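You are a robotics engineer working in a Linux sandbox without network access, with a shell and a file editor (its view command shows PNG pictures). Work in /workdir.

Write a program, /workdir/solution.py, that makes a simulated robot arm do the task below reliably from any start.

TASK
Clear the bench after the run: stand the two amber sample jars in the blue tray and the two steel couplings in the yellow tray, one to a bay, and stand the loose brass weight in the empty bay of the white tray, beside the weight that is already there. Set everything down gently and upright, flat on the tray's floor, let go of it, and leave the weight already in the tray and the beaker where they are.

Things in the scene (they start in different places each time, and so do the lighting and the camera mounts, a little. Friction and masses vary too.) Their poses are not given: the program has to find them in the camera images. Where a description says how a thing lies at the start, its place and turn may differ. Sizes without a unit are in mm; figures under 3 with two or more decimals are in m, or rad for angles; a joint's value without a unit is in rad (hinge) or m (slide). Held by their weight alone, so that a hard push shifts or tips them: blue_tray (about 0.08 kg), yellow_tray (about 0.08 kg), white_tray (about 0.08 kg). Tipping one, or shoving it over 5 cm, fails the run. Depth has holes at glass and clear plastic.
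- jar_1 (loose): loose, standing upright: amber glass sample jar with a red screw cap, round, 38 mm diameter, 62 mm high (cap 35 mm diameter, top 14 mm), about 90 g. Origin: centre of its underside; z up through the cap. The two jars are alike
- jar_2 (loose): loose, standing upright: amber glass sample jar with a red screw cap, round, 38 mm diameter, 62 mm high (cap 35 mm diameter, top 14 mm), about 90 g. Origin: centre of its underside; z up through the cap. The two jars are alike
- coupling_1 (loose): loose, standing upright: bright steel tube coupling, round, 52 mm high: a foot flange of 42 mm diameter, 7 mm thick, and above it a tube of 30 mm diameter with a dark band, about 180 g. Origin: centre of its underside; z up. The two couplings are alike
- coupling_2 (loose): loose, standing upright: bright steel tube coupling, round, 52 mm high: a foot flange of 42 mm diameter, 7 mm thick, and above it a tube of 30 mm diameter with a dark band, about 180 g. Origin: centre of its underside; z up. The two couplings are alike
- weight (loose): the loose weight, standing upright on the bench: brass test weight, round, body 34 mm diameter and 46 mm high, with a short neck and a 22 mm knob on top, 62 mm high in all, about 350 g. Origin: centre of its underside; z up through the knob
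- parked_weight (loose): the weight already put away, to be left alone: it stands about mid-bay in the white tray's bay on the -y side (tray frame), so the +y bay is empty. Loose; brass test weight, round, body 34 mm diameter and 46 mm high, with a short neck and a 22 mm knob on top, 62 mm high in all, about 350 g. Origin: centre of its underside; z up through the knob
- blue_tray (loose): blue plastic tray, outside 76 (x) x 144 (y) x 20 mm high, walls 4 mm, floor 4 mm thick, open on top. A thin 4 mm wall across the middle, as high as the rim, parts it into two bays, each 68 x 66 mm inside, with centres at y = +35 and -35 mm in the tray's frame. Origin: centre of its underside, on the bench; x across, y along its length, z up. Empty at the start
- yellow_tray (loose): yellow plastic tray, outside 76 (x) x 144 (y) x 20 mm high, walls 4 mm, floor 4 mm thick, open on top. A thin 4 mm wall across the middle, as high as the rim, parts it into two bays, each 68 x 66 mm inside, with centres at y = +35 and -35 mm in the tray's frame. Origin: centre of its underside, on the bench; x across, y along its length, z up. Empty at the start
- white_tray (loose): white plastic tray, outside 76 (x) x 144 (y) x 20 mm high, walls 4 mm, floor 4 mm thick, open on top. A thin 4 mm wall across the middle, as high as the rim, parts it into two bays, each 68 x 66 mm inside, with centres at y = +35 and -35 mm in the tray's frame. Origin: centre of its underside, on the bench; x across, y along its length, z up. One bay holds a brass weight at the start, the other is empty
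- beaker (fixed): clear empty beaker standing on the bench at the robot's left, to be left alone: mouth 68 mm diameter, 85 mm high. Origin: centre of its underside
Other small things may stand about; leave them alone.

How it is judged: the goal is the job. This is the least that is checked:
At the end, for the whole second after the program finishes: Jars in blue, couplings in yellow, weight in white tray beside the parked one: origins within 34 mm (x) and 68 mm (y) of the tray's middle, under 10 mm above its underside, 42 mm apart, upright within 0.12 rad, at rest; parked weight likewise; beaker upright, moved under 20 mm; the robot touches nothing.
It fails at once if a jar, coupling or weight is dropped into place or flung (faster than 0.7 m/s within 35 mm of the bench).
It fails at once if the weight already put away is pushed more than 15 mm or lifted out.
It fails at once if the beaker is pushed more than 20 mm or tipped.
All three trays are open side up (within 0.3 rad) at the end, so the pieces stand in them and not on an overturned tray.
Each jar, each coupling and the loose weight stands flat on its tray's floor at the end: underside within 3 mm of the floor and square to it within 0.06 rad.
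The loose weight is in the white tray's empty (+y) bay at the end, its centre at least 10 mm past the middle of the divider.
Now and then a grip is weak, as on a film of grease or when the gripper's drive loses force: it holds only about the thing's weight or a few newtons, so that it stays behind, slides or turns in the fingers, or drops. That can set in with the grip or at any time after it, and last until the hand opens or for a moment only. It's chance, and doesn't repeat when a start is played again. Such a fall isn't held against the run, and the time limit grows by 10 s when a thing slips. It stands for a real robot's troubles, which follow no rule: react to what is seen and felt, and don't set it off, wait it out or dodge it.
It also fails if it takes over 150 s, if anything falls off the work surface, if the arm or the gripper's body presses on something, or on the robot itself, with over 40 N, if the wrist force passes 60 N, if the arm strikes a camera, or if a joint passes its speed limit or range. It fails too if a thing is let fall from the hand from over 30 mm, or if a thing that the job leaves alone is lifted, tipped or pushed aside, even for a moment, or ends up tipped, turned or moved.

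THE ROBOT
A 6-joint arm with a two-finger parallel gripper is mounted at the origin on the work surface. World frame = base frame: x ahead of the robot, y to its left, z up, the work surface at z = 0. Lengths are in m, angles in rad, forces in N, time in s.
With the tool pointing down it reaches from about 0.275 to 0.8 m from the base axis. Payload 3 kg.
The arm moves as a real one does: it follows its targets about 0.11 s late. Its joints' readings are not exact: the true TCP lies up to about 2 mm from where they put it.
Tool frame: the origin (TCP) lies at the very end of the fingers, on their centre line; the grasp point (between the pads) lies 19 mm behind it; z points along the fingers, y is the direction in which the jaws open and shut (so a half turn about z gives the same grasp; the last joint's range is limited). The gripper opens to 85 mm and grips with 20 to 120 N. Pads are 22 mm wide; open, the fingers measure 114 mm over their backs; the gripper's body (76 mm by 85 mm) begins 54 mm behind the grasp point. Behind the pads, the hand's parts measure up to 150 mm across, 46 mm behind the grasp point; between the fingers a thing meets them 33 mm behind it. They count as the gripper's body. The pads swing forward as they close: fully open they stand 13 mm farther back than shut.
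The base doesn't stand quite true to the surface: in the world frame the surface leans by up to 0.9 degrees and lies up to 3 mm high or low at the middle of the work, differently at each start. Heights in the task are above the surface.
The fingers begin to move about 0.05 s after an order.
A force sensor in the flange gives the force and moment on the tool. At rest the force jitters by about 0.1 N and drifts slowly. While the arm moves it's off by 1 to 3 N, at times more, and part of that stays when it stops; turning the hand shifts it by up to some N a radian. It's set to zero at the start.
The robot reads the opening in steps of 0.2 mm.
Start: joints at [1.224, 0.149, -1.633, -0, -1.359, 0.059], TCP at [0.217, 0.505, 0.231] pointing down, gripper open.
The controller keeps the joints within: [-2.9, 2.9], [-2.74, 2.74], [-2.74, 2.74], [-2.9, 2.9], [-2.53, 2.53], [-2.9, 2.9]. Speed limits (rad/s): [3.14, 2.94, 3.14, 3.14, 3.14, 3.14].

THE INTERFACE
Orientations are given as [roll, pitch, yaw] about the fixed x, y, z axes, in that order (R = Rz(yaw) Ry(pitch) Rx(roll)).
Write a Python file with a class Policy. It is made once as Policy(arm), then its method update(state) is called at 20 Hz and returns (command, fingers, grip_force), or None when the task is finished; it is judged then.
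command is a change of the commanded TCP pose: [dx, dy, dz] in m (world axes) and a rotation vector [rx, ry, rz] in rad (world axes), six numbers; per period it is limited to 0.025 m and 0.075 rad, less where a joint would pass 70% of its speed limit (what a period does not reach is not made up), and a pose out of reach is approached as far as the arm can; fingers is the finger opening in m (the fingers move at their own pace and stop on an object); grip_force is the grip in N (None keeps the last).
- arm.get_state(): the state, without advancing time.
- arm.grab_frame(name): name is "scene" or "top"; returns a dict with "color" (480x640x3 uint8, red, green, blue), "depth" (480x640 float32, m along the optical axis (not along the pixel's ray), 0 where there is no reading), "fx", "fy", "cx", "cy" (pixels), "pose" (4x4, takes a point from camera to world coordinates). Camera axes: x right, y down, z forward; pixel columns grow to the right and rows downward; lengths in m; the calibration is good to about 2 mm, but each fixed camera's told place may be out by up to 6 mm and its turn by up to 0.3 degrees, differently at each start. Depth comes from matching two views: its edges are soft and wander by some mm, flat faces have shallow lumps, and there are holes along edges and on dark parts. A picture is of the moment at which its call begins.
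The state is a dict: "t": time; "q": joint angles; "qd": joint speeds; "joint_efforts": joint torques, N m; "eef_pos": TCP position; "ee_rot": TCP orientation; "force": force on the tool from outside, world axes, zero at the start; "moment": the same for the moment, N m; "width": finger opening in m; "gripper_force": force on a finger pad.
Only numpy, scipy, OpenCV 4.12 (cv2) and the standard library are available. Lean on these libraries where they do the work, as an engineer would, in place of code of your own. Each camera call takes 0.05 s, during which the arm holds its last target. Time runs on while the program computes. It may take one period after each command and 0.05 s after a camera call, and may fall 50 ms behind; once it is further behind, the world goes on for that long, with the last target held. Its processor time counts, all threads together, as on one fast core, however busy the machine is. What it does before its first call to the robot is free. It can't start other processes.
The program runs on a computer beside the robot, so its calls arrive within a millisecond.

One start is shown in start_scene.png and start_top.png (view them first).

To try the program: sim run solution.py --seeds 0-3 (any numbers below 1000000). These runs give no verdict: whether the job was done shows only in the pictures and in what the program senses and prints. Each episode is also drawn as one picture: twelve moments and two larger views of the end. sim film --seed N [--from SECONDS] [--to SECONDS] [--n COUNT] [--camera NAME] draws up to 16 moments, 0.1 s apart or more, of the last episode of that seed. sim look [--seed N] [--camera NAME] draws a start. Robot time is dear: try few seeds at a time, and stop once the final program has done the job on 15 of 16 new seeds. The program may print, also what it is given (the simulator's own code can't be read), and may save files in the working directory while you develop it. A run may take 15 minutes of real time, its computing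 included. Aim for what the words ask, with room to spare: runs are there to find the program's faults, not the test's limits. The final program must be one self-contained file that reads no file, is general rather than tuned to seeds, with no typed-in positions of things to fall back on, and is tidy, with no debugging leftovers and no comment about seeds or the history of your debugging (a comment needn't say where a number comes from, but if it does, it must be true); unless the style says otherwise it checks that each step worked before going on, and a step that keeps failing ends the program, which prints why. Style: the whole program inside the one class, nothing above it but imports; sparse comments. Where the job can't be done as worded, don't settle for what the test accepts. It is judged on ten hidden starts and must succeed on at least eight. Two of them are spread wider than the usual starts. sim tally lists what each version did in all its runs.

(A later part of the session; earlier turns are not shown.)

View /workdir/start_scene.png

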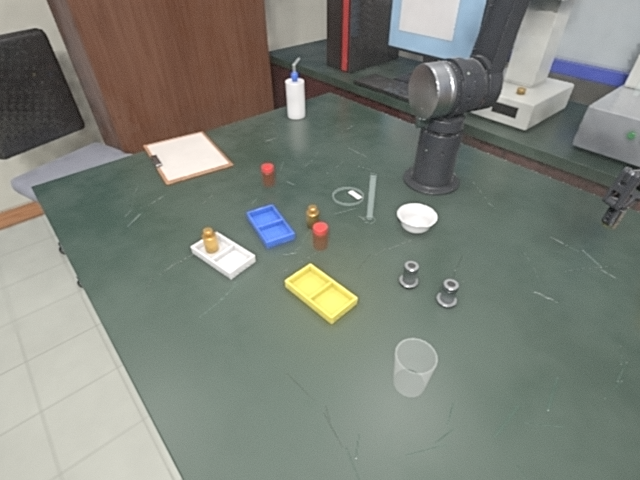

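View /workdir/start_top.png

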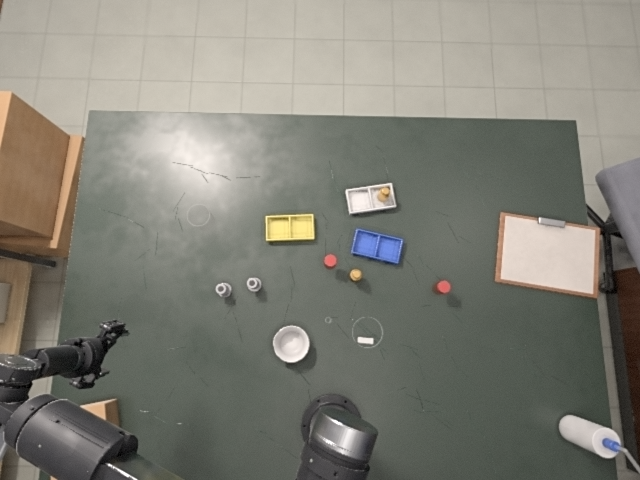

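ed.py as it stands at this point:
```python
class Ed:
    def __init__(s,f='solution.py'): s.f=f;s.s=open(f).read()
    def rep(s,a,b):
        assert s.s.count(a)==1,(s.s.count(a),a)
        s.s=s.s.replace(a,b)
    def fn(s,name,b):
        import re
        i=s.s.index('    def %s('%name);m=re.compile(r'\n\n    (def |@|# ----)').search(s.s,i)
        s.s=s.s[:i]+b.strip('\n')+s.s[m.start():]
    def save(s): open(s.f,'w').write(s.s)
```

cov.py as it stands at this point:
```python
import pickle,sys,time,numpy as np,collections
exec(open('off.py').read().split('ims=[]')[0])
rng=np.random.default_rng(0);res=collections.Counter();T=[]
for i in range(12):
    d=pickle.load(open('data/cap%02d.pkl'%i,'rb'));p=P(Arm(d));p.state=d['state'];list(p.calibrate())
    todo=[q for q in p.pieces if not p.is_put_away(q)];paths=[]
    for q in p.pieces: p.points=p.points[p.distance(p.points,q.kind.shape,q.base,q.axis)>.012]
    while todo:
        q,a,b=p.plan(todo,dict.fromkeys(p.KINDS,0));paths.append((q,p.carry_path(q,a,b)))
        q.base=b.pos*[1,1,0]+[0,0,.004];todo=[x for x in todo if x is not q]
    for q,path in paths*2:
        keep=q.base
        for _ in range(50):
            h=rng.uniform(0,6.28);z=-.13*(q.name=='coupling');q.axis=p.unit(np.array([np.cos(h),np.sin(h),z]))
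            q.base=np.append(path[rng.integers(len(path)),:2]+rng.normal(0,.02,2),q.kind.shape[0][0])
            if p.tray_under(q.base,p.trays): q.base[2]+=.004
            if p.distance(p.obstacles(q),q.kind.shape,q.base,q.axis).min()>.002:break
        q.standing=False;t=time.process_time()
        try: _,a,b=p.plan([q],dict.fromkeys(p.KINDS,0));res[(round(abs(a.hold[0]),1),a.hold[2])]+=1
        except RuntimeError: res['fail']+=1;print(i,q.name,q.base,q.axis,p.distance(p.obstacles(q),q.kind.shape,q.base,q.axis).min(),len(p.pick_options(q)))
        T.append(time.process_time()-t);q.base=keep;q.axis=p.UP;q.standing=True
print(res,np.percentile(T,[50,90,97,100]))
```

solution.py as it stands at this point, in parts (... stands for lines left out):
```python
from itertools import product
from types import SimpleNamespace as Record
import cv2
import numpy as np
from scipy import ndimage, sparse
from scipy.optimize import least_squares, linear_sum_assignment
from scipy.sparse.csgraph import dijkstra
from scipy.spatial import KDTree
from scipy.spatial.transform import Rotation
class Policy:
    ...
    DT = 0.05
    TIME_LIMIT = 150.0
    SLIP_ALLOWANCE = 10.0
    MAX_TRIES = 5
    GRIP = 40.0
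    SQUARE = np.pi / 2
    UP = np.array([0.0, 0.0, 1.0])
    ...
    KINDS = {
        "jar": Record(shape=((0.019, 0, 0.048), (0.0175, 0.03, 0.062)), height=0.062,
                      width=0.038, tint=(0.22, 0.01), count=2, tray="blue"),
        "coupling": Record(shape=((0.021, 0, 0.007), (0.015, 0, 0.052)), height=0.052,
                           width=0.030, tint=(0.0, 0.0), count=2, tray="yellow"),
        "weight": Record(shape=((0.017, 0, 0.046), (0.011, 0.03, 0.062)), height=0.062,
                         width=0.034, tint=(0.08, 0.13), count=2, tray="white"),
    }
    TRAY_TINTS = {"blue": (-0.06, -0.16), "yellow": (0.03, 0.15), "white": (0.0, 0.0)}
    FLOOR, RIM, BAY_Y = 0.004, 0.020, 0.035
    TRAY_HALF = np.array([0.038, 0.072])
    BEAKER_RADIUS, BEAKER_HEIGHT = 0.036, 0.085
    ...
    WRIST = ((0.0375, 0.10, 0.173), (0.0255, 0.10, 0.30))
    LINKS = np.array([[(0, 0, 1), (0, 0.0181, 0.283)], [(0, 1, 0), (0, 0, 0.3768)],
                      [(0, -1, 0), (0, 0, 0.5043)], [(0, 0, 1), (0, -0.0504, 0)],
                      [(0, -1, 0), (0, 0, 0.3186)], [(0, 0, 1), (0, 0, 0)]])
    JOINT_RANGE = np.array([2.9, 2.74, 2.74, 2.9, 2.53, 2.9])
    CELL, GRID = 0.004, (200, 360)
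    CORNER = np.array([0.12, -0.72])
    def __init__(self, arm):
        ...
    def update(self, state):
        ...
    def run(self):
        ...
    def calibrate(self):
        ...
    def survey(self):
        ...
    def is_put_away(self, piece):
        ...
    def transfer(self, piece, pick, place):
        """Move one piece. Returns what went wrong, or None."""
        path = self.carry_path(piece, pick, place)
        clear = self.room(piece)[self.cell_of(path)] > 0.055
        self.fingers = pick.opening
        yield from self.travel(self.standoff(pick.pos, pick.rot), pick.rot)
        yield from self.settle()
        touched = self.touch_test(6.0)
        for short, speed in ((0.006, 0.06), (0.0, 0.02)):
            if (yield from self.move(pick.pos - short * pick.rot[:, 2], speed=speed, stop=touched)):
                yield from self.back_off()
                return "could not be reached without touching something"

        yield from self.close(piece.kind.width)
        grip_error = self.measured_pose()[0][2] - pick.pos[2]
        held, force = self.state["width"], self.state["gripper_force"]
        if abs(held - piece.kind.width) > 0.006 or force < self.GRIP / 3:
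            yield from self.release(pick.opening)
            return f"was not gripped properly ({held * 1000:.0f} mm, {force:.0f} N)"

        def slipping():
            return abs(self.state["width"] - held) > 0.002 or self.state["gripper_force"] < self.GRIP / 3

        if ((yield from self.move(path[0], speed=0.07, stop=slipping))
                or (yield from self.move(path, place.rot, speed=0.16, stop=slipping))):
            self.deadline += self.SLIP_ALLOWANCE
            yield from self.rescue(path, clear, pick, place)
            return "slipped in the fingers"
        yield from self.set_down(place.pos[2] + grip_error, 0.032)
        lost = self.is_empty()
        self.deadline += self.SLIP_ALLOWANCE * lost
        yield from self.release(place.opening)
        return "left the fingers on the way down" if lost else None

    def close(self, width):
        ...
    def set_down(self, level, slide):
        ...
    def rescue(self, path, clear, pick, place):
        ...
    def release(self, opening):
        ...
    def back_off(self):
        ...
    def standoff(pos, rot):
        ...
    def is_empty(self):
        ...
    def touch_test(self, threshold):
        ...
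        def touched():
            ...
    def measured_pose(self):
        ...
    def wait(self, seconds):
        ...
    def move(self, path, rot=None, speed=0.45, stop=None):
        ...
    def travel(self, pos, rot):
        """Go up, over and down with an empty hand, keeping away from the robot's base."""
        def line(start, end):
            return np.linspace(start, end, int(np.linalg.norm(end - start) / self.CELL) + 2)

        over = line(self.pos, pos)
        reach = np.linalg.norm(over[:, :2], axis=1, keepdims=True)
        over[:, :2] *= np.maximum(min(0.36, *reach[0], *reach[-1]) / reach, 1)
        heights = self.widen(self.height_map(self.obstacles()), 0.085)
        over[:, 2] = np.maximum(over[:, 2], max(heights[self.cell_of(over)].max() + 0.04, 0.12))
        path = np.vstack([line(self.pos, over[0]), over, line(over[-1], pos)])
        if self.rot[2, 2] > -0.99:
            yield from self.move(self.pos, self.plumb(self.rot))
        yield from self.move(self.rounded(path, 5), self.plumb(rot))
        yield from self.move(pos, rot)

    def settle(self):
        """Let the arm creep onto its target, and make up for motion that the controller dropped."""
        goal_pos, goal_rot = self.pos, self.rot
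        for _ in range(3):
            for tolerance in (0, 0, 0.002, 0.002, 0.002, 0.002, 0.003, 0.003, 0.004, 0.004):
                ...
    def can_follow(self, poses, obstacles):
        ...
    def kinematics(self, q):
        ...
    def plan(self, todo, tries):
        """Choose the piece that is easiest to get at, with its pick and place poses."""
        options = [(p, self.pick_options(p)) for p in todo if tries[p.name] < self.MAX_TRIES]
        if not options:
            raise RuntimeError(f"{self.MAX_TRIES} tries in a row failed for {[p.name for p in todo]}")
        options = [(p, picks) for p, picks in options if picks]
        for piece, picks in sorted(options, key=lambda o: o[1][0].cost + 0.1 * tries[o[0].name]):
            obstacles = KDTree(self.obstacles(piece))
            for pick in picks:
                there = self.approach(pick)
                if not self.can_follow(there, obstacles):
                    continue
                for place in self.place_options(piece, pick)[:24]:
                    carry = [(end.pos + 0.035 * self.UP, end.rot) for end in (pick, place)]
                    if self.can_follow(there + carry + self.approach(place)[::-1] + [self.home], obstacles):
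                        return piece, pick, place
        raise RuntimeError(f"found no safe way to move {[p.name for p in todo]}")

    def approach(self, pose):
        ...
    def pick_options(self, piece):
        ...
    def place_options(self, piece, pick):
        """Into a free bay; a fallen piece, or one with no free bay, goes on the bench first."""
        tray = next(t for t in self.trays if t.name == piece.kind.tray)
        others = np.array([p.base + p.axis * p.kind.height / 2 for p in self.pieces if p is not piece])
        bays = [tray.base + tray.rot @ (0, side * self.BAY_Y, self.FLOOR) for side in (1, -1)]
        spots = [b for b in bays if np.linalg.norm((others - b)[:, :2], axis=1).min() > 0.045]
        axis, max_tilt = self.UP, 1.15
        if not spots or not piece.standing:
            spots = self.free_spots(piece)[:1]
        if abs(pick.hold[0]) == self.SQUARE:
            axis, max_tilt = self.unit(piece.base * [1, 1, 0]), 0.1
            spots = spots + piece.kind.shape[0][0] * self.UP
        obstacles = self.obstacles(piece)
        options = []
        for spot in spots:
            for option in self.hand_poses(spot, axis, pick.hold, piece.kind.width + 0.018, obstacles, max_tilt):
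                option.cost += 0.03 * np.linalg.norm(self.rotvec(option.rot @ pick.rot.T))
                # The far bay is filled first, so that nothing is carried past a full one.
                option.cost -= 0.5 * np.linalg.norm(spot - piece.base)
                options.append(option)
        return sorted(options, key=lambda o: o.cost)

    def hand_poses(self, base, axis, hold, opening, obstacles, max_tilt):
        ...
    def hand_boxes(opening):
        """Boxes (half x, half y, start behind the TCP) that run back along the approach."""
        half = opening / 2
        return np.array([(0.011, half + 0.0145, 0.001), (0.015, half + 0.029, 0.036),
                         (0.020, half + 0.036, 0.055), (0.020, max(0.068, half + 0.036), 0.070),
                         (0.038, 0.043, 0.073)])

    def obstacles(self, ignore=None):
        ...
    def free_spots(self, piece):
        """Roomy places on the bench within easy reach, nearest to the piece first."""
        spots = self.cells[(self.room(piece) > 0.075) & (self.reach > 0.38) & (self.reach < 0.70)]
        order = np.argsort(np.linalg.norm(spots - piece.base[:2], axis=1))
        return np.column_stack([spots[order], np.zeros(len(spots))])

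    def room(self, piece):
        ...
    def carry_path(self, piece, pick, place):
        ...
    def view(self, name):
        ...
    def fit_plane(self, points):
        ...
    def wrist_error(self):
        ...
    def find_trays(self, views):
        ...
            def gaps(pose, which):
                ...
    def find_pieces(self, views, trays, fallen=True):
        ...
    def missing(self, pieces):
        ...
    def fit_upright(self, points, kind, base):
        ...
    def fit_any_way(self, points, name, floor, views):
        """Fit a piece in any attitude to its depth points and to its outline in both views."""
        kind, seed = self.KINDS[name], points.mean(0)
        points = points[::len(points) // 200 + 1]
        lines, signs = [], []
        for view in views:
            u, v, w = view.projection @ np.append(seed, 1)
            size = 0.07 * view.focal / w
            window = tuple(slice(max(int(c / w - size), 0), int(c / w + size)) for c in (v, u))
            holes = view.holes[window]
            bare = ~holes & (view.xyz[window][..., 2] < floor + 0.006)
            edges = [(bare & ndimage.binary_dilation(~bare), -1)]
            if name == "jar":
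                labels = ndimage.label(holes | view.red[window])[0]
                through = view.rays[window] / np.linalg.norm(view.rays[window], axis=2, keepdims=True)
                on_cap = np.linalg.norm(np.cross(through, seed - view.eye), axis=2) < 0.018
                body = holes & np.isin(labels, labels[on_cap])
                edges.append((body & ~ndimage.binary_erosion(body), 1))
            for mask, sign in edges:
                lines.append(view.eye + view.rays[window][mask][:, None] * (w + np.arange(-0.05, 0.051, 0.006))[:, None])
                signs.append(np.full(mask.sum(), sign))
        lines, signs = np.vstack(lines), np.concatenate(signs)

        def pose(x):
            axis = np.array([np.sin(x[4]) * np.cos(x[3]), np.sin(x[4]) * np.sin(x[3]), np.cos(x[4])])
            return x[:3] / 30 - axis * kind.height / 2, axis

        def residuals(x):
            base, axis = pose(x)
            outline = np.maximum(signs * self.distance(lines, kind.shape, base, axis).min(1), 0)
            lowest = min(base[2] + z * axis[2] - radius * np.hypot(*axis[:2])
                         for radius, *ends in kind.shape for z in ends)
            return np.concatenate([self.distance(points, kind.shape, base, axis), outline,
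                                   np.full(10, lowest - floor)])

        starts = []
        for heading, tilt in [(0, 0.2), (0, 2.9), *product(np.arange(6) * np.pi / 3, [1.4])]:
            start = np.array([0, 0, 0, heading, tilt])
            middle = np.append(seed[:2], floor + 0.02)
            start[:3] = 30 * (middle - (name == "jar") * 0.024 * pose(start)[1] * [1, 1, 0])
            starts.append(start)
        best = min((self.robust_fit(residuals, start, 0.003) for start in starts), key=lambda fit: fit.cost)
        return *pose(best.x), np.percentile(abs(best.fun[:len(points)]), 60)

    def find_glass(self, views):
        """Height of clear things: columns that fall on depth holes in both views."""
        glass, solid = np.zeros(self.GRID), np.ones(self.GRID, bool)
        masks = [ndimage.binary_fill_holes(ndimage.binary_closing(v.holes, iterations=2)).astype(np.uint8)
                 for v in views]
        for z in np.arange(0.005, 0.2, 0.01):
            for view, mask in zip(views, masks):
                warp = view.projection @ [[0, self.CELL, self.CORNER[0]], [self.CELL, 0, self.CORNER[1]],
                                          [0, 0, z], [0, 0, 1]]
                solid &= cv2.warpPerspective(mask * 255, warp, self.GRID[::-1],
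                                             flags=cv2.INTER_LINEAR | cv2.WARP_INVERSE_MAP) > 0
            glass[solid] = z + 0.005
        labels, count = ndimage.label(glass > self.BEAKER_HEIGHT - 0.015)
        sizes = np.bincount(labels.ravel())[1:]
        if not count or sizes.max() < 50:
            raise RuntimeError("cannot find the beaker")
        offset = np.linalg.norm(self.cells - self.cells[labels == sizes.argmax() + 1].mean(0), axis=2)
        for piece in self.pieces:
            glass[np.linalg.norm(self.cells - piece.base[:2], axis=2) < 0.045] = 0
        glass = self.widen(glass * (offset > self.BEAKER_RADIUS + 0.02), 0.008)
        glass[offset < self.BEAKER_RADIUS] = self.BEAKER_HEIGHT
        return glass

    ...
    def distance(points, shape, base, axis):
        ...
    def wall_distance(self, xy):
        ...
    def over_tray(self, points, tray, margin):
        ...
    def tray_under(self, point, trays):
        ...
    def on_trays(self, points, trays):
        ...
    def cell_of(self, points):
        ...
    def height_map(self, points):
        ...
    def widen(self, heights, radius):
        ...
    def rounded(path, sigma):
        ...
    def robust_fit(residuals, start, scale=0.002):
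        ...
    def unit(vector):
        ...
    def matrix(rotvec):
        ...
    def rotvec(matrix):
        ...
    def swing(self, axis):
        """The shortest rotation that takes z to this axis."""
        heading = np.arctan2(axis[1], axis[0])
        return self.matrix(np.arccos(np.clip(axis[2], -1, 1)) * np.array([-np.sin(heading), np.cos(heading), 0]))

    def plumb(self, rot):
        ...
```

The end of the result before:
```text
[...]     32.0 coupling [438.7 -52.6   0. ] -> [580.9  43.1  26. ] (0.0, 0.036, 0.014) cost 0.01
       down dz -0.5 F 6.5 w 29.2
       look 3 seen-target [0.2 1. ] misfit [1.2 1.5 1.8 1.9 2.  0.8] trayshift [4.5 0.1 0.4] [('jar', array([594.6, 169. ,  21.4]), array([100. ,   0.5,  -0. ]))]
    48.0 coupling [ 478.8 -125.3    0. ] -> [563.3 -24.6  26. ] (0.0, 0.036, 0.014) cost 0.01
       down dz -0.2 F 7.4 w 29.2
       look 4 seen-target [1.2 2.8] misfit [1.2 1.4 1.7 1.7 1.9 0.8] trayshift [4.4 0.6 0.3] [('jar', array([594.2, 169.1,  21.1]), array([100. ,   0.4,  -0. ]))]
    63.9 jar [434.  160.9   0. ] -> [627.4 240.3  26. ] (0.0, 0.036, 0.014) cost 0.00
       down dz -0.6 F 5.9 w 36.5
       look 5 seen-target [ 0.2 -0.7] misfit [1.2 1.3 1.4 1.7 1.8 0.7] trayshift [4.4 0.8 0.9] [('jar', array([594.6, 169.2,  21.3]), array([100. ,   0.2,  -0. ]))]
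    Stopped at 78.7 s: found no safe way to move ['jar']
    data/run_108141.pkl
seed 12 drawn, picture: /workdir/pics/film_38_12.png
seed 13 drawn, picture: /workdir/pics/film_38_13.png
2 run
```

```bash
cd /workdir; python3 - <<'E'
from ed import Ed
e=Ed()
e.rep("""        axis, max_tilt = self.UP, 1.15
        if not spots or not piece.standing:
            spots = self.free_spots(piece)[:1]
        if abs(pick.hold[0]) == self.SQUARE:
            axis, max_tilt = self.unit(piece.base * [1, 1, 0]), 0.1
            spots = spots + piece.kind.shape[0][0] * self.UP
""","""        if not spots or not piece.standing:
            spots = self.free_spots(piece)[:1]
        goals, max_tilt = [(spot, self.UP) for spot in spots], 1.15
        if abs(pick.hold[0]) == self.SQUARE:
            # Laid with its top away from the robot, it can be stood up next.
            axes = [self.matrix(yaw * self.UP) @ self.unit(piece.base * [1, 1, 0]) for yaw in (-0.9, 0, 0.9)]
            goals = [(spot + piece.kind.shape[0][0] * self.UP - pick.hold[1] * axis, axis)
                     for spot, axis in product(spots, axes)]
            max_tilt = 0.4
""")
e.rep("""        for spot in spots:
            for option""","""        for spot, axis in goals:
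            for option""")
e.rep("self.room(piece) > 0.075","self.room(piece) > 0.08")
e.rep("""(0.015, half + 0.029, 0.036),
                         (0.020, half + 0.036, 0.055), (0.020, max(0.068, half + 0.036), 0.070),
                         (0.038, 0.043, 0.073)])""","""(0.015, half + 0.021, 0.035),
                         (0.015, half + 0.029, 0.041), (0.020, half + 0.036, 0.055),
                         (0.020, max(0.068, half + 0.036), 0.070), (0.038, 0.043, 0.073)])""")
e.rep("""        options = [(p, picks) for p, picks in options if picks]
        for piece, picks in sorted(options, key=lambda o: o[1][0].cost + 0.1 * tries[o[0].name]):
""","""
        def rank(option):
            piece, picks = option
            in_tray = self.tray_under(piece.base + piece.axis * piece.kind.height / 2, self.trays)
            return in_tray is None, picks[0].cost + 0.1 * tries[piece.name]

        for piece, picks in sorted((o for o in options if o[1]), key=rank):
""")
e.rep('"""Choose the piece that is easiest to get at, with its pick and place poses."""','"""Choose a piece and its pick and place poses: strays in trays first, then the easiest."""')
e.rep("""        for short, speed in ((0.006, 0.06), (0.0, 0.02)):
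            if (yield from self.move(pick.pos - short * pick.rot[:, 2], speed=speed, stop=touched)):
                yield from self.back_off()
                return "could not be reached without touching something"
""","""        if (yield from self.move(pick.pos - 0.005 * pick.rot[:, 2], speed=0.06, stop=touched)):
            yield from self.back_off()
            return "could not be reached without touching something"
        if (yield from self.move(pick.pos, speed=0.012, stop=touched)):
            yield from self.move((*self.pos[:2], self.measured_pose()[0][2] + 0.002))
""")
e.rep("abs(held - piece.kind.width) > 0.006","abs(held - piece.kind.width) > 0.007")
e.save()
E
OMP_NUM_THREADS=1 python3 cov.py & rm -f data/run*; cat solution.py wrap.py slip.py > dev_slip.py; sim run dev_slip.py --seeds 13; wait; awk 'length>112' solution.py; python3 -m pyflakes solution.py; sed -n '/# ---- Vision/,/# ---- Geometry/p' solution.py | sed -n '75,130p'
```

```text
Counter({(1.1, 0.008): 43, (1.1, 0.002): 30, (0.8, 0.008): 24, (1.6, 0.01): 9, (0.8, 0.002): 9, (1.6, -0.001): 2, (1.6, 0.003): 1, (1.6, -0.003): 1, (1.6, 0.001): 1}) [0.186 0.231 0.269 0.422]
seed 13: ran (143.27 s, 7.52 s of it while the program computed)
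  peaks (forces smoothed over 0.04 s; joint_speed as a share of its limit): {'wrist_N': 25.88, 'joint_speed': 0.56}
  printed:
    wrist [-5.1  1.1 -1.9] bench z mid -0.8257712955819384
    3.3 jar [339.7 249.8   0. ] -> [616.8 171.7  26. ] (0.0, 0.036, 0.014) cost 0.00
       inject 10.925
       down dz 51.5 F 0.3 w 0.2
    12.6 s: the jar slipped in the fingers; looking again.
       look 1 seen-target [-20.5  -3.2] misfit [1.4 1.5 1.7 1.9 2.  0.9] trayshift [5.7 0.4 0.3] [('jar', array([596.3, 168.5,  21.7]), array([99.9,  4.1, -0.2]))]
    15.4 jar [596.3 168.5  21.7] -> [507.8 232.8  21.9] (1.5707963267948966, 0.028, -0.003) cost 1.78
       down dz 7.5 F 17.4 w 31.6
    24.5 s: the jar slipped in the fingers; looking again.
       look 2 seen-target [-74.  -71.8] misfit [1.5 1.5 1.7 1.7 1.7 0.7] trayshift [0.2 7.4 0.4] [('jar', array([599.6, 166.2,  21.9]), array([99.5,  9.8, -0. ]))]
    27.3 jar [599.6 166.2  21.9] -> [507.9 232.3  22. ] (1.5707963267948966, 0.028, -0.003) cost 1.80
       down dz -0.3 F 5.3 w 34.4
       look 3 seen-target [-26.4  -8.9] misfit [1.2 1.5 1.5 1.7 1.9 0.7] trayshift [8.1 0.3 0.4] [('jar', array([481.5, 223.4,  18.9]), array([97.3, 23.2, -1.8]))]
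    42.8 weight [ 504.2 -362.7    0. ] -> [ 549.7 -205.3   26. ] (0.0, 0.036, 0.014) cost 0.01
       down dz 0.0 F 7.2 w 32.5
       look 4 seen-target [-0.9  0.2] misfit [1.5 1.7 1.7 1.7 2.  0.8] trayshift [8.  0.5 0.3] [('jar', array([481.3, 223.1,  18. ]), array([97.1, 24.1, -0. ]))]
    59.5 coupling [438.9 -52.1   0. ] -> [580.6  43.5  26. ] (0.0, 0.036, 0.014) cost 0.01
       down dz -0.5 F 7.8 w 29.2
       look 5 seen-target [0.5 0.7] misfit [1.3 1.5 1.7 1.8 2.  0.8] trayshift [8.2 0.3 0.4] [('jar', array([481. , 223.3,  18.6]), array([97.2, 23.7, -1. ]))]
    75.7 coupling [ 478.7 -126.2    0. ] -> [562.9 -24.8  26. ] (0.0, 0.036, 0.014) cost 0.01
       down dz -0.2 F 7.3 w 29.2
       look 6 seen-target [0.9 2.8] misfit [1.2 1.3 1.4 1.9 2.  0.8] trayshift [8.1 1.  0.5] [('jar', array([481.5, 223.1,  18.2]), array([97.1, 24. , -0.6]))]
    91.7 jar [433.6 161.1   0. ] -> [629.2 240.1  26. ] (0.0, 0.036, 0.014) cost 0.01
       down dz -0.6 F 5.9 w 36.5
       look 7 seen-target [-0.6  0.4] misfit [1.2 1.2 1.3 1.6 1.8 0.9] trayshift [8.  0.3 0.9] [('jar', array([481.5, 223.2,  18.3]), array([97.1, 23.9, -0.2]))]
    106.4 jar [481.5 223.2  18.3] -> [486.7 221.6  28.4] (1.1, 0.032, 0.008) cost 0.36
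       down dz 0.7 F 4.8 w 36.3
       look 8 seen-target [-7.   4.2] misfit [1.2 1.3 1.3 1.4 1.8 1.9] trayshift [8.  0.6 0.8] []
    127.1 jar [479.7 225.8   0. ] -> [628.7 170.   26. ] (0.0, 0.036, 0.014) cost 0.00
       down dz 0.2 F 6.4 w 36.3
       look 9 seen-target [-0.   0.7] misfit [1.1 1.3 1.4 1.8 1.8 1.9] trayshift [8.1 0.2 0.7] []
    Done at 141.9 s: every piece stands in its bay.
    data/run_108141.pkl
seed 13 drawn, picture: /workdir/pics/film_39_13.png
1 run
                return self.wall_distance((points[which, :2] - pose[:2]) @ self.matrix(pose[2] * self.UP)[:2, :2])
                lines.append(view.eye + view.rays[window][mask][:, None] * (w + np.arange(-0.05, 0.051, 0.006))[:, None])
        return self.matrix(np.arccos(np.clip(axis[2], -1, 1)) * np.array([-np.sin(heading), np.cos(heading), 0]))
            near = gaps(start, slice(None)) < 0.008
            pose = self.robust_fit(lambda pose: gaps(pose, near), start, 0.004).x
            trays.append(Record(base=np.append(pose[:2], 0), rot=self.matrix(pose[2] * self.UP),
                                tint=np.median(tints[near], axis=0)))
        mismatch = [[np.linalg.norm(t.tint - tint) for tint in self.TRAY_TINTS.values()] for t in trays]
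        for i, j in zip(*linear_sum_assignment(np.reshape(mismatch, (-1, len(self.TRAY_TINTS))))):
            trays[i].name = list(self.TRAY_TINTS)[j]
        return trays

    def find_pieces(self, views, trays, fallen=True):
        """Fit a piece to each raised spot: standing ones first, then any that have fallen."""
        points, tints = np.vstack([v.points for v in views]), np.vstack([v.tints for v in views])
        free = ~self.on_trays(points, trays) & (points[:, 2] < 0.10)
        pieces = []
        for standing in (True, False) if fallen else (True,):
            found = []
            heights = self.height_map(points[free])
            labels, count = ndimage.label(heights > (0.044 if standing else 0.025), np.ones((3, 3)))
            for label in range(1, count + 1):
                spot = self.cells[labels == label]
                if len(spot) < 6 or np.ptp(spot, axis=0).max() > 0.13:
                    continue
                seeds = [spot.mean(0)]
                if np.ptp(spot, axis=0).max() > (0.045 if standing else 0.075):
                    spread = np.linalg.svd(spot - seeds[0], full_matrices=False)[0][:, 0]
                    seeds = [spot[spread > 0].mean(0), spot[spread <= 0].mean(0)]
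                for seed in seeds:
                    offset = np.linalg.norm(points[:, :2] - seed, axis=1)
                    crown = free & (offset < 0.015) & (points[:, 2] > (0.04 if standing else 0.02))
                    if crown.sum() < 8:
                        continue
                    tint = np.mean(tints[crown], axis=0)
                    name = min(self.KINDS, key=lambda n: np.linalg.norm(tint - self.KINDS[n].tint))
                    if name not in self.missing(pieces):
                        continue
                    kind, near = self.KINDS[name], points[free & (offset < 0.05)]
                    floor = self.FLOOR if self.tray_under(seed, trays) else 0.0
                    if standing:
                        axis, (base, misfit) = self.UP, self.fit_upright(near, kind, np.append(seed, floor))
                    else:
                        base, axis, misfit = self.fit_any_way(near, name, floor, views)
                        if axis[2] > 0.98 and abs(base[2] - floor) < 0.004:
                            axis, base = self.UP, self.fit_upright(near, kind, np.append(seed, floor))[0]
                    found.append(Record(name=name, kind=kind, base=base, axis=axis,
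                                        standing=axis is self.UP, misfit=misfit))
            for piece in sorted(found, key=lambda p: p.misfit):
                own = free & (self.distance(points, piece.kind.shape, piece.base, piece.axis) < 0.007)
                if piece.misfit < 0.0028 and piece.name in self.missing(pieces) and own.sum() > 20:
                    pieces.append(piece)
                    free &= ~own
        return pieces

    def missing(self, pieces):
        return [name for name, kind in self.KINDS.items() if sum(p.name == name for p in pieces) < kind.count]

    def fit_upright(self, points, kind, base):
```

```bash
cd /workdir; python3 - <<'E'
from ed import Ed
e=Ed()
e.fn('find_pieces','''
    def find_pieces(self, views, trays, fallen=True):
        """Fit a piece to each raised spot: standing ones first, then any that have fallen."""
        points, tints = np.vstack([v.points for v in views]), np.vstack([v.tints for v in views])
        free = ~self.on_trays(points, trays) & (points[:, 2] < 0.10)
        pieces = []
        for standing in (True, False) if fallen else (True,):
            level, size = (0.044, 0.045) if standing else (0.025, 0.075)
            found = []
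            for spot in self.raised_spots(points[free], level, size):
                offset = np.linalg.norm(points[:, :2] - spot, axis=1)
                crown = free & (offset < 0.015) & (points[:, 2] > level - 0.004)
                if crown.sum() < 8:
                    continue
                tint = np.mean(tints[crown], axis=0)
                name = min(self.KINDS, key=lambda n: np.linalg.norm(tint - self.KINDS[n].tint))
                guess = np.append(spot, self.FLOOR if self.tray_under(spot, trays) else 0.0)
                too_low = points[crown, 2].max() < guess[2] + self.KINDS[name].height - 0.005
                if name in self.missing(pieces) and not (standing and too_low):
                    found.append(self.fit_piece(points[free & (offset < 0.05)], name, guess, standing, views))
            for piece in sorted(found, key=lambda p: p.misfit):
                own = free & (self.distance(points, piece.kind.shape, piece.base, piece.axis) < 0.007)
                if piece.misfit < 0.0028 and piece.name in self.missing(pieces) and own.sum() > 20:
                    pieces.append(piece)
                    free &= ~own
        return pieces

    def raised_spots(self, points, level, size):
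        """Centres of small patches above a level; one larger than `size` is taken for two."""
        labels, count = ndimage.label(self.height_map(points) > level, np.ones((3, 3)))
        for label in range(1, count + 1):
            patch = self.cells[labels == label]
            extent = np.ptp(patch, axis=0).max()
            if len(patch) >= 6 and extent <= size:
                yield patch.mean(0)
            elif size < extent < 0.13:
                side = np.linalg.svd(patch - patch.mean(0), full_matrices=False)[0][:, 0] > 0
                yield from (patch[side].mean(0), patch[~side].mean(0))

    def fit_piece(self, points, name, guess, standing, views):
        kind = self.KINDS[name]
        base, misfit = self.fit_upright(points, kind, guess)
        if not standing:
            free_base, axis, misfit = self.fit_any_way(points, name, guess[2], views)
            if axis[2] < 0.98 or abs(free_base[2] - guess[2]) > 0.004:
                return Record(name=name, kind=kind, base=free_base, axis=axis, standing=False, misfit=misfit)
        return Record(name=name, kind=kind, base=base, axis=self.UP, standing=True, misfit=misfit)
''')
e.rep("""        path = np.vstack([line(self.pos, over[0]), over, line(over[-1], pos)])
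        if self.rot[2, 2] > -0.99:
            yield from self.move(self.pos, self.plumb(self.rot))
        yield from self.move(self.rounded(path, 5), self.plumb(rot))
""","""        if self.rot[2, 2] > -0.99:
            yield from self.move(self.pos, self.plumb(self.rot))
        # Beside anything tall, the hand goes straight up or down without turning.
        if heights[self.cell_of(self.pos)] > self.pos[2] - 0.02:
            yield from self.move(over[0], speed=0.2)
        end = over[-1] if heights[self.cell_of(pos)] > pos[2] - 0.02 else pos
        path = np.vstack([line(self.pos, over[0]), over, line(over[-1], end)])
        yield from self.move(self.rounded(path, 5), self.plumb(rot))
        yield from self.move(pos, speed=0.15)
""")
e.rep("""            glass[np.linalg.norm(self.cells - piece.base[:2], axis=2) < 0.045] = 0
""","""            if piece.name == "jar":
                beside = np.linalg.norm(self.cells - piece.base[:2], axis=2)
                glass[(beside < 0.028) | (beside < 0.045) & (glass < piece.kind.height)] = 0
""")
e.rep("""                return self.wall_distance((points[which, :2] - pose[:2]) @ self.matrix(pose[2] * self.UP)[:2, :2])
""","""                rot = self.matrix(pose[2] * self.UP)
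                return self.wall_distance((points[which, :2] - pose[:2]) @ rot[:2, :2])

""")
e.rep("""                lines.append(view.eye + view.rays[window][mask][:, None] * (w + np.arange(-0.05, 0.051, 0.006))[:, None])
""","""                lines.append(view.eye + view.rays[window][mask][:, None] * depths[:, None])
""")
e.rep("            for mask, sign in edges:\n","            depths = w + np.arange(-0.05, 0.051, 0.006)\n            for mask, sign in edges:\n")
e.rep("            holes = view.holes[window]\n","            # Rays onto bare bench must miss the piece; rays through a jar's glass must hit it.\n            holes = view.holes[window]\n")
e.rep("""        heading = np.arctan2(axis[1], axis[0])
        return self.matrix(np.arccos(np.clip(axis[2], -1, 1)) * np""","""        heading, tilt = np.arctan2(axis[1], axis[0]), np.arccos(np.clip(axis[2], -1, 1))
        return self.matrix(tilt * np""")
e.s=e.s.replace("seed","centre")
e.save()
E
OMP_NUM_THREADS=1 python3 off.py | grep -c ERR; wc -l solution.py; sim run solution.py --seeds 100-107
```

```text
0
788 solution.py
seed 100: ran (83.88 s, 1.72 s of it while the program computed)
  peaks (forces smoothed over 0.04 s; joint_speed as a share of its limit): {'wrist_N': 20.44, 'joint_speed': 0.39}
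  printed:
    Done at 82.6 s: every piece stands in its bay.
seed 101: ran (94.06 s, 2.11 s of it while the program computed)
  peaks (forces smoothed over 0.04 s; joint_speed as a share of its limit): {'wrist_N': 17.75, 'joint_speed': 0.35}
  printed:
    40.7 s: the jar was not gripped properly (37 mm, 12 N); looking again.
    Stopped at 92.8 s: cannot find ['jar']
seed 102: ran (95.35 s, 1.8 s of it while the program computed)
  peaks (forces smoothed over 0.04 s; joint_speed as a share of its limit): {'wrist_N': 21.97, 'joint_speed': 0.4}
  printed:
    26.6 s: the coupling was not gripped properly (30 mm, 8 N); looking again.
    Done at 94.0 s: every piece stands in its bay.
seed 103: ran (85.25 s, 2.7 s of it while the program computed)
  peaks (forces smoothed over 0.04 s; joint_speed as a share of its limit): {'wrist_N': 18.02, 'joint_speed': 0.55}
  printed:
    Done at 84.0 s: every piece stands in its bay.
seed 104: ran (89.1 s, 1.6 s of it while the program computed)
  peaks (forces smoothed over 0.04 s; joint_speed as a share of its limit): {'wrist_N': 20.53, 'joint_speed': 0.49}
  printed:
    Done at 87.8 s: every piece stands in its bay.
seed 105: ran (84.23 s, 1.68 s of it while the program computed)
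  peaks (forces smoothed over 0.04 s; joint_speed as a share of its limit): {'wrist_N': 20.54, 'joint_speed': 0.35}
  printed:
    Done at 82.9 s: every piece stands in its bay.
seed 106: ran (83.46 s, 1.61 s of it while the program computed)
  peaks (forces smoothed over 0.04 s; joint_speed as a share of its limit): {'wrist_N': 20.21, 'joint_speed': 0.47}
  printed:
    Done at 82.2 s: every piece stands in its bay.
seed 107: ran (98.89 s, 1.89 s of it while the program computed)
  peaks (forces smoothed over 0.04 s; joint_speed as a share of its limit): {'wrist_N': 19.17, 'joint_speed': 0.38}
  printed:
    31.6 s: the coupling slipped in the fingers; looking again.
    Done at 97.6 s: every piece stands in its bay.
seed 100 drawn, picture: /workdir/pics/film_47_100.png
seed 101 drawn, picture: /workdir/pics/film_47_101.png
seed 102 drawn, picture: /workdir/pics/film_47_102.png
seed 103 drawn, picture: /workdir/pics/film_47_103.png
seed 104 drawn, picture: /workdir/pics/film_47_104.png
seed 105 drawn, picture: /workdir/pics/film_47_105.png
seed 106 drawn, picture: /workdir/pics/film_47_106.png
seed 107 drawn, picture: /workdir/pics/film_47_107.png
8 run
```

View /workdir/pics/film_47_101.png

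```bash
cd /workdir; cat solution.py wrap.py > dev.py; sim run dev.py --seeds 101; ls data
```

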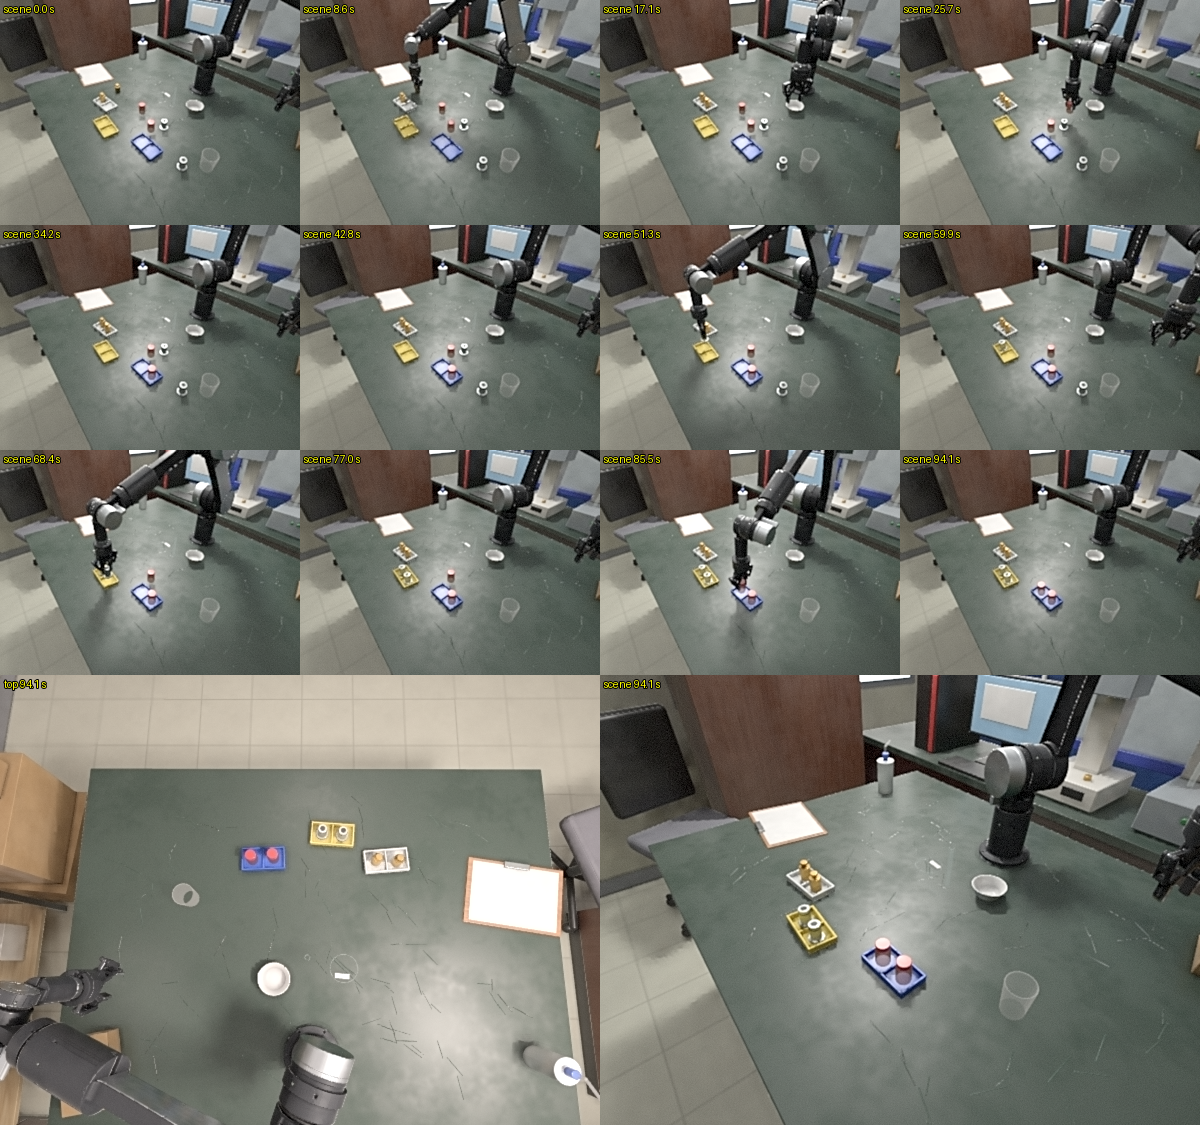

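```text
seed 101: ran (110.5 s, 2.95 s of it while the program computed)
  peaks (forces smoothed over 0.04 s; joint_speed as a share of its limit): {'wrist_N': 15.79, 'joint_speed': 0.39}
  printed:
    wrist [2.9 4.5 9.9] bench z mid -2.2922974178610653
    3.4 jar [483.6 -47.8   0. ] -> [621.  204.7  26. ] (0.0, 0.036, 0.014) cost 0.00
       down dz -6.0 F 2.8 w 37.2
    18.6 s: the jar slipped in the fingers; looking again.
       look 1 seen-target [ -87.8 -109.6] misfit [1.1 1.7 1.8 1.9 1.9 2.3] trayshift [0.2 0.2 0.2] []
    20.7 weight [ 484.  -318.4    0. ] -> [ 615.8 -206.    26. ] (0.0, 0.036, 0.014) cost 0.00
       down dz 0.1 F 7.2 w 32.5
       look 2 seen-target [ 1.3 -2.6] misfit [1.1 1.7 1.8 1.8 2.  2. ] trayshift [0.  0.2 0.7] []
    36.6 coupling [469.  121.3   0. ] -> [706.6 -96.9  26. ] (0.0, 0.036, 0.014) cost 0.05
       down dz -0.8 F 6.0 w 29.2
       look 3 seen-target [ 2.1 -0.6] misfit [1.2 1.4 1.5 1.7 2.  2. ] trayshift [0.1 0.5 0.3] []
    53.0 coupling [566.4 343.9   0. ] -> [711.3 -27.1  26. ] (0.0, 0.036, 0.014) cost 0.05
       down dz -0.9 F 5.5 w 29.2
       look 4 seen-target [ 1.8 -1. ] misfit [1.2 1.3 1.8 1.9 2.  2.4] trayshift [0.1 0.4 0.2] []
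    70.6 jar [442.1 194.4   0. ] -> [624.  134.6  26. ] (0.0, 0.036, 0.014) cost 0.00
       down dz -0.4 F 7.0 w 36.5
       look 5 seen-target [-90.8 -39.6] misfit [1.3 1.5 1.5 1.7 2.4] trayshift [0.2 0.8 0.2] []
    85.5 jar [533.2  95.    0. ] -> [620.8 204.8  26. ] (0.0, 0.036, 0.014) cost 0.01
    91.4 s: the jar was not gripped properly (37 mm, 10 N); looking again.
       look 6 seen-target [ -88.3 -108.5] misfit [1.4 1.4 1.8 1.9 2.1] trayshift [0.1 0.4 0.2] []
    94.5 jar [532.4  96.2   0. ] -> [620.9 204.8  26. ] (0.0, 0.036, 0.014) cost 0.01
       down dz 0.1 F 5.9 w 36.5
       look 7 seen-target [-0.1 -0.5] misfit [1.3 1.4 1.5 1.8 1.9] trayshift [0.4 0.3 0.3] []
    Stopped at 109.2 s: cannot find ['jar']
    data/run_645614.pkl
seed 101 drawn, picture: /workdir/pics/film_48_101.png
1 run
cap00.pkl
cap01.pkl
cap02.pkl
cap03.pkl
cap04.pkl
cap05.pkl
cap06.pkl
cap07.pkl
cap08.pkl
cap09.pkl
cap10.pkl
cap11.pkl
hand.pkl
run_108141.pkl
run_645614.pkl
```

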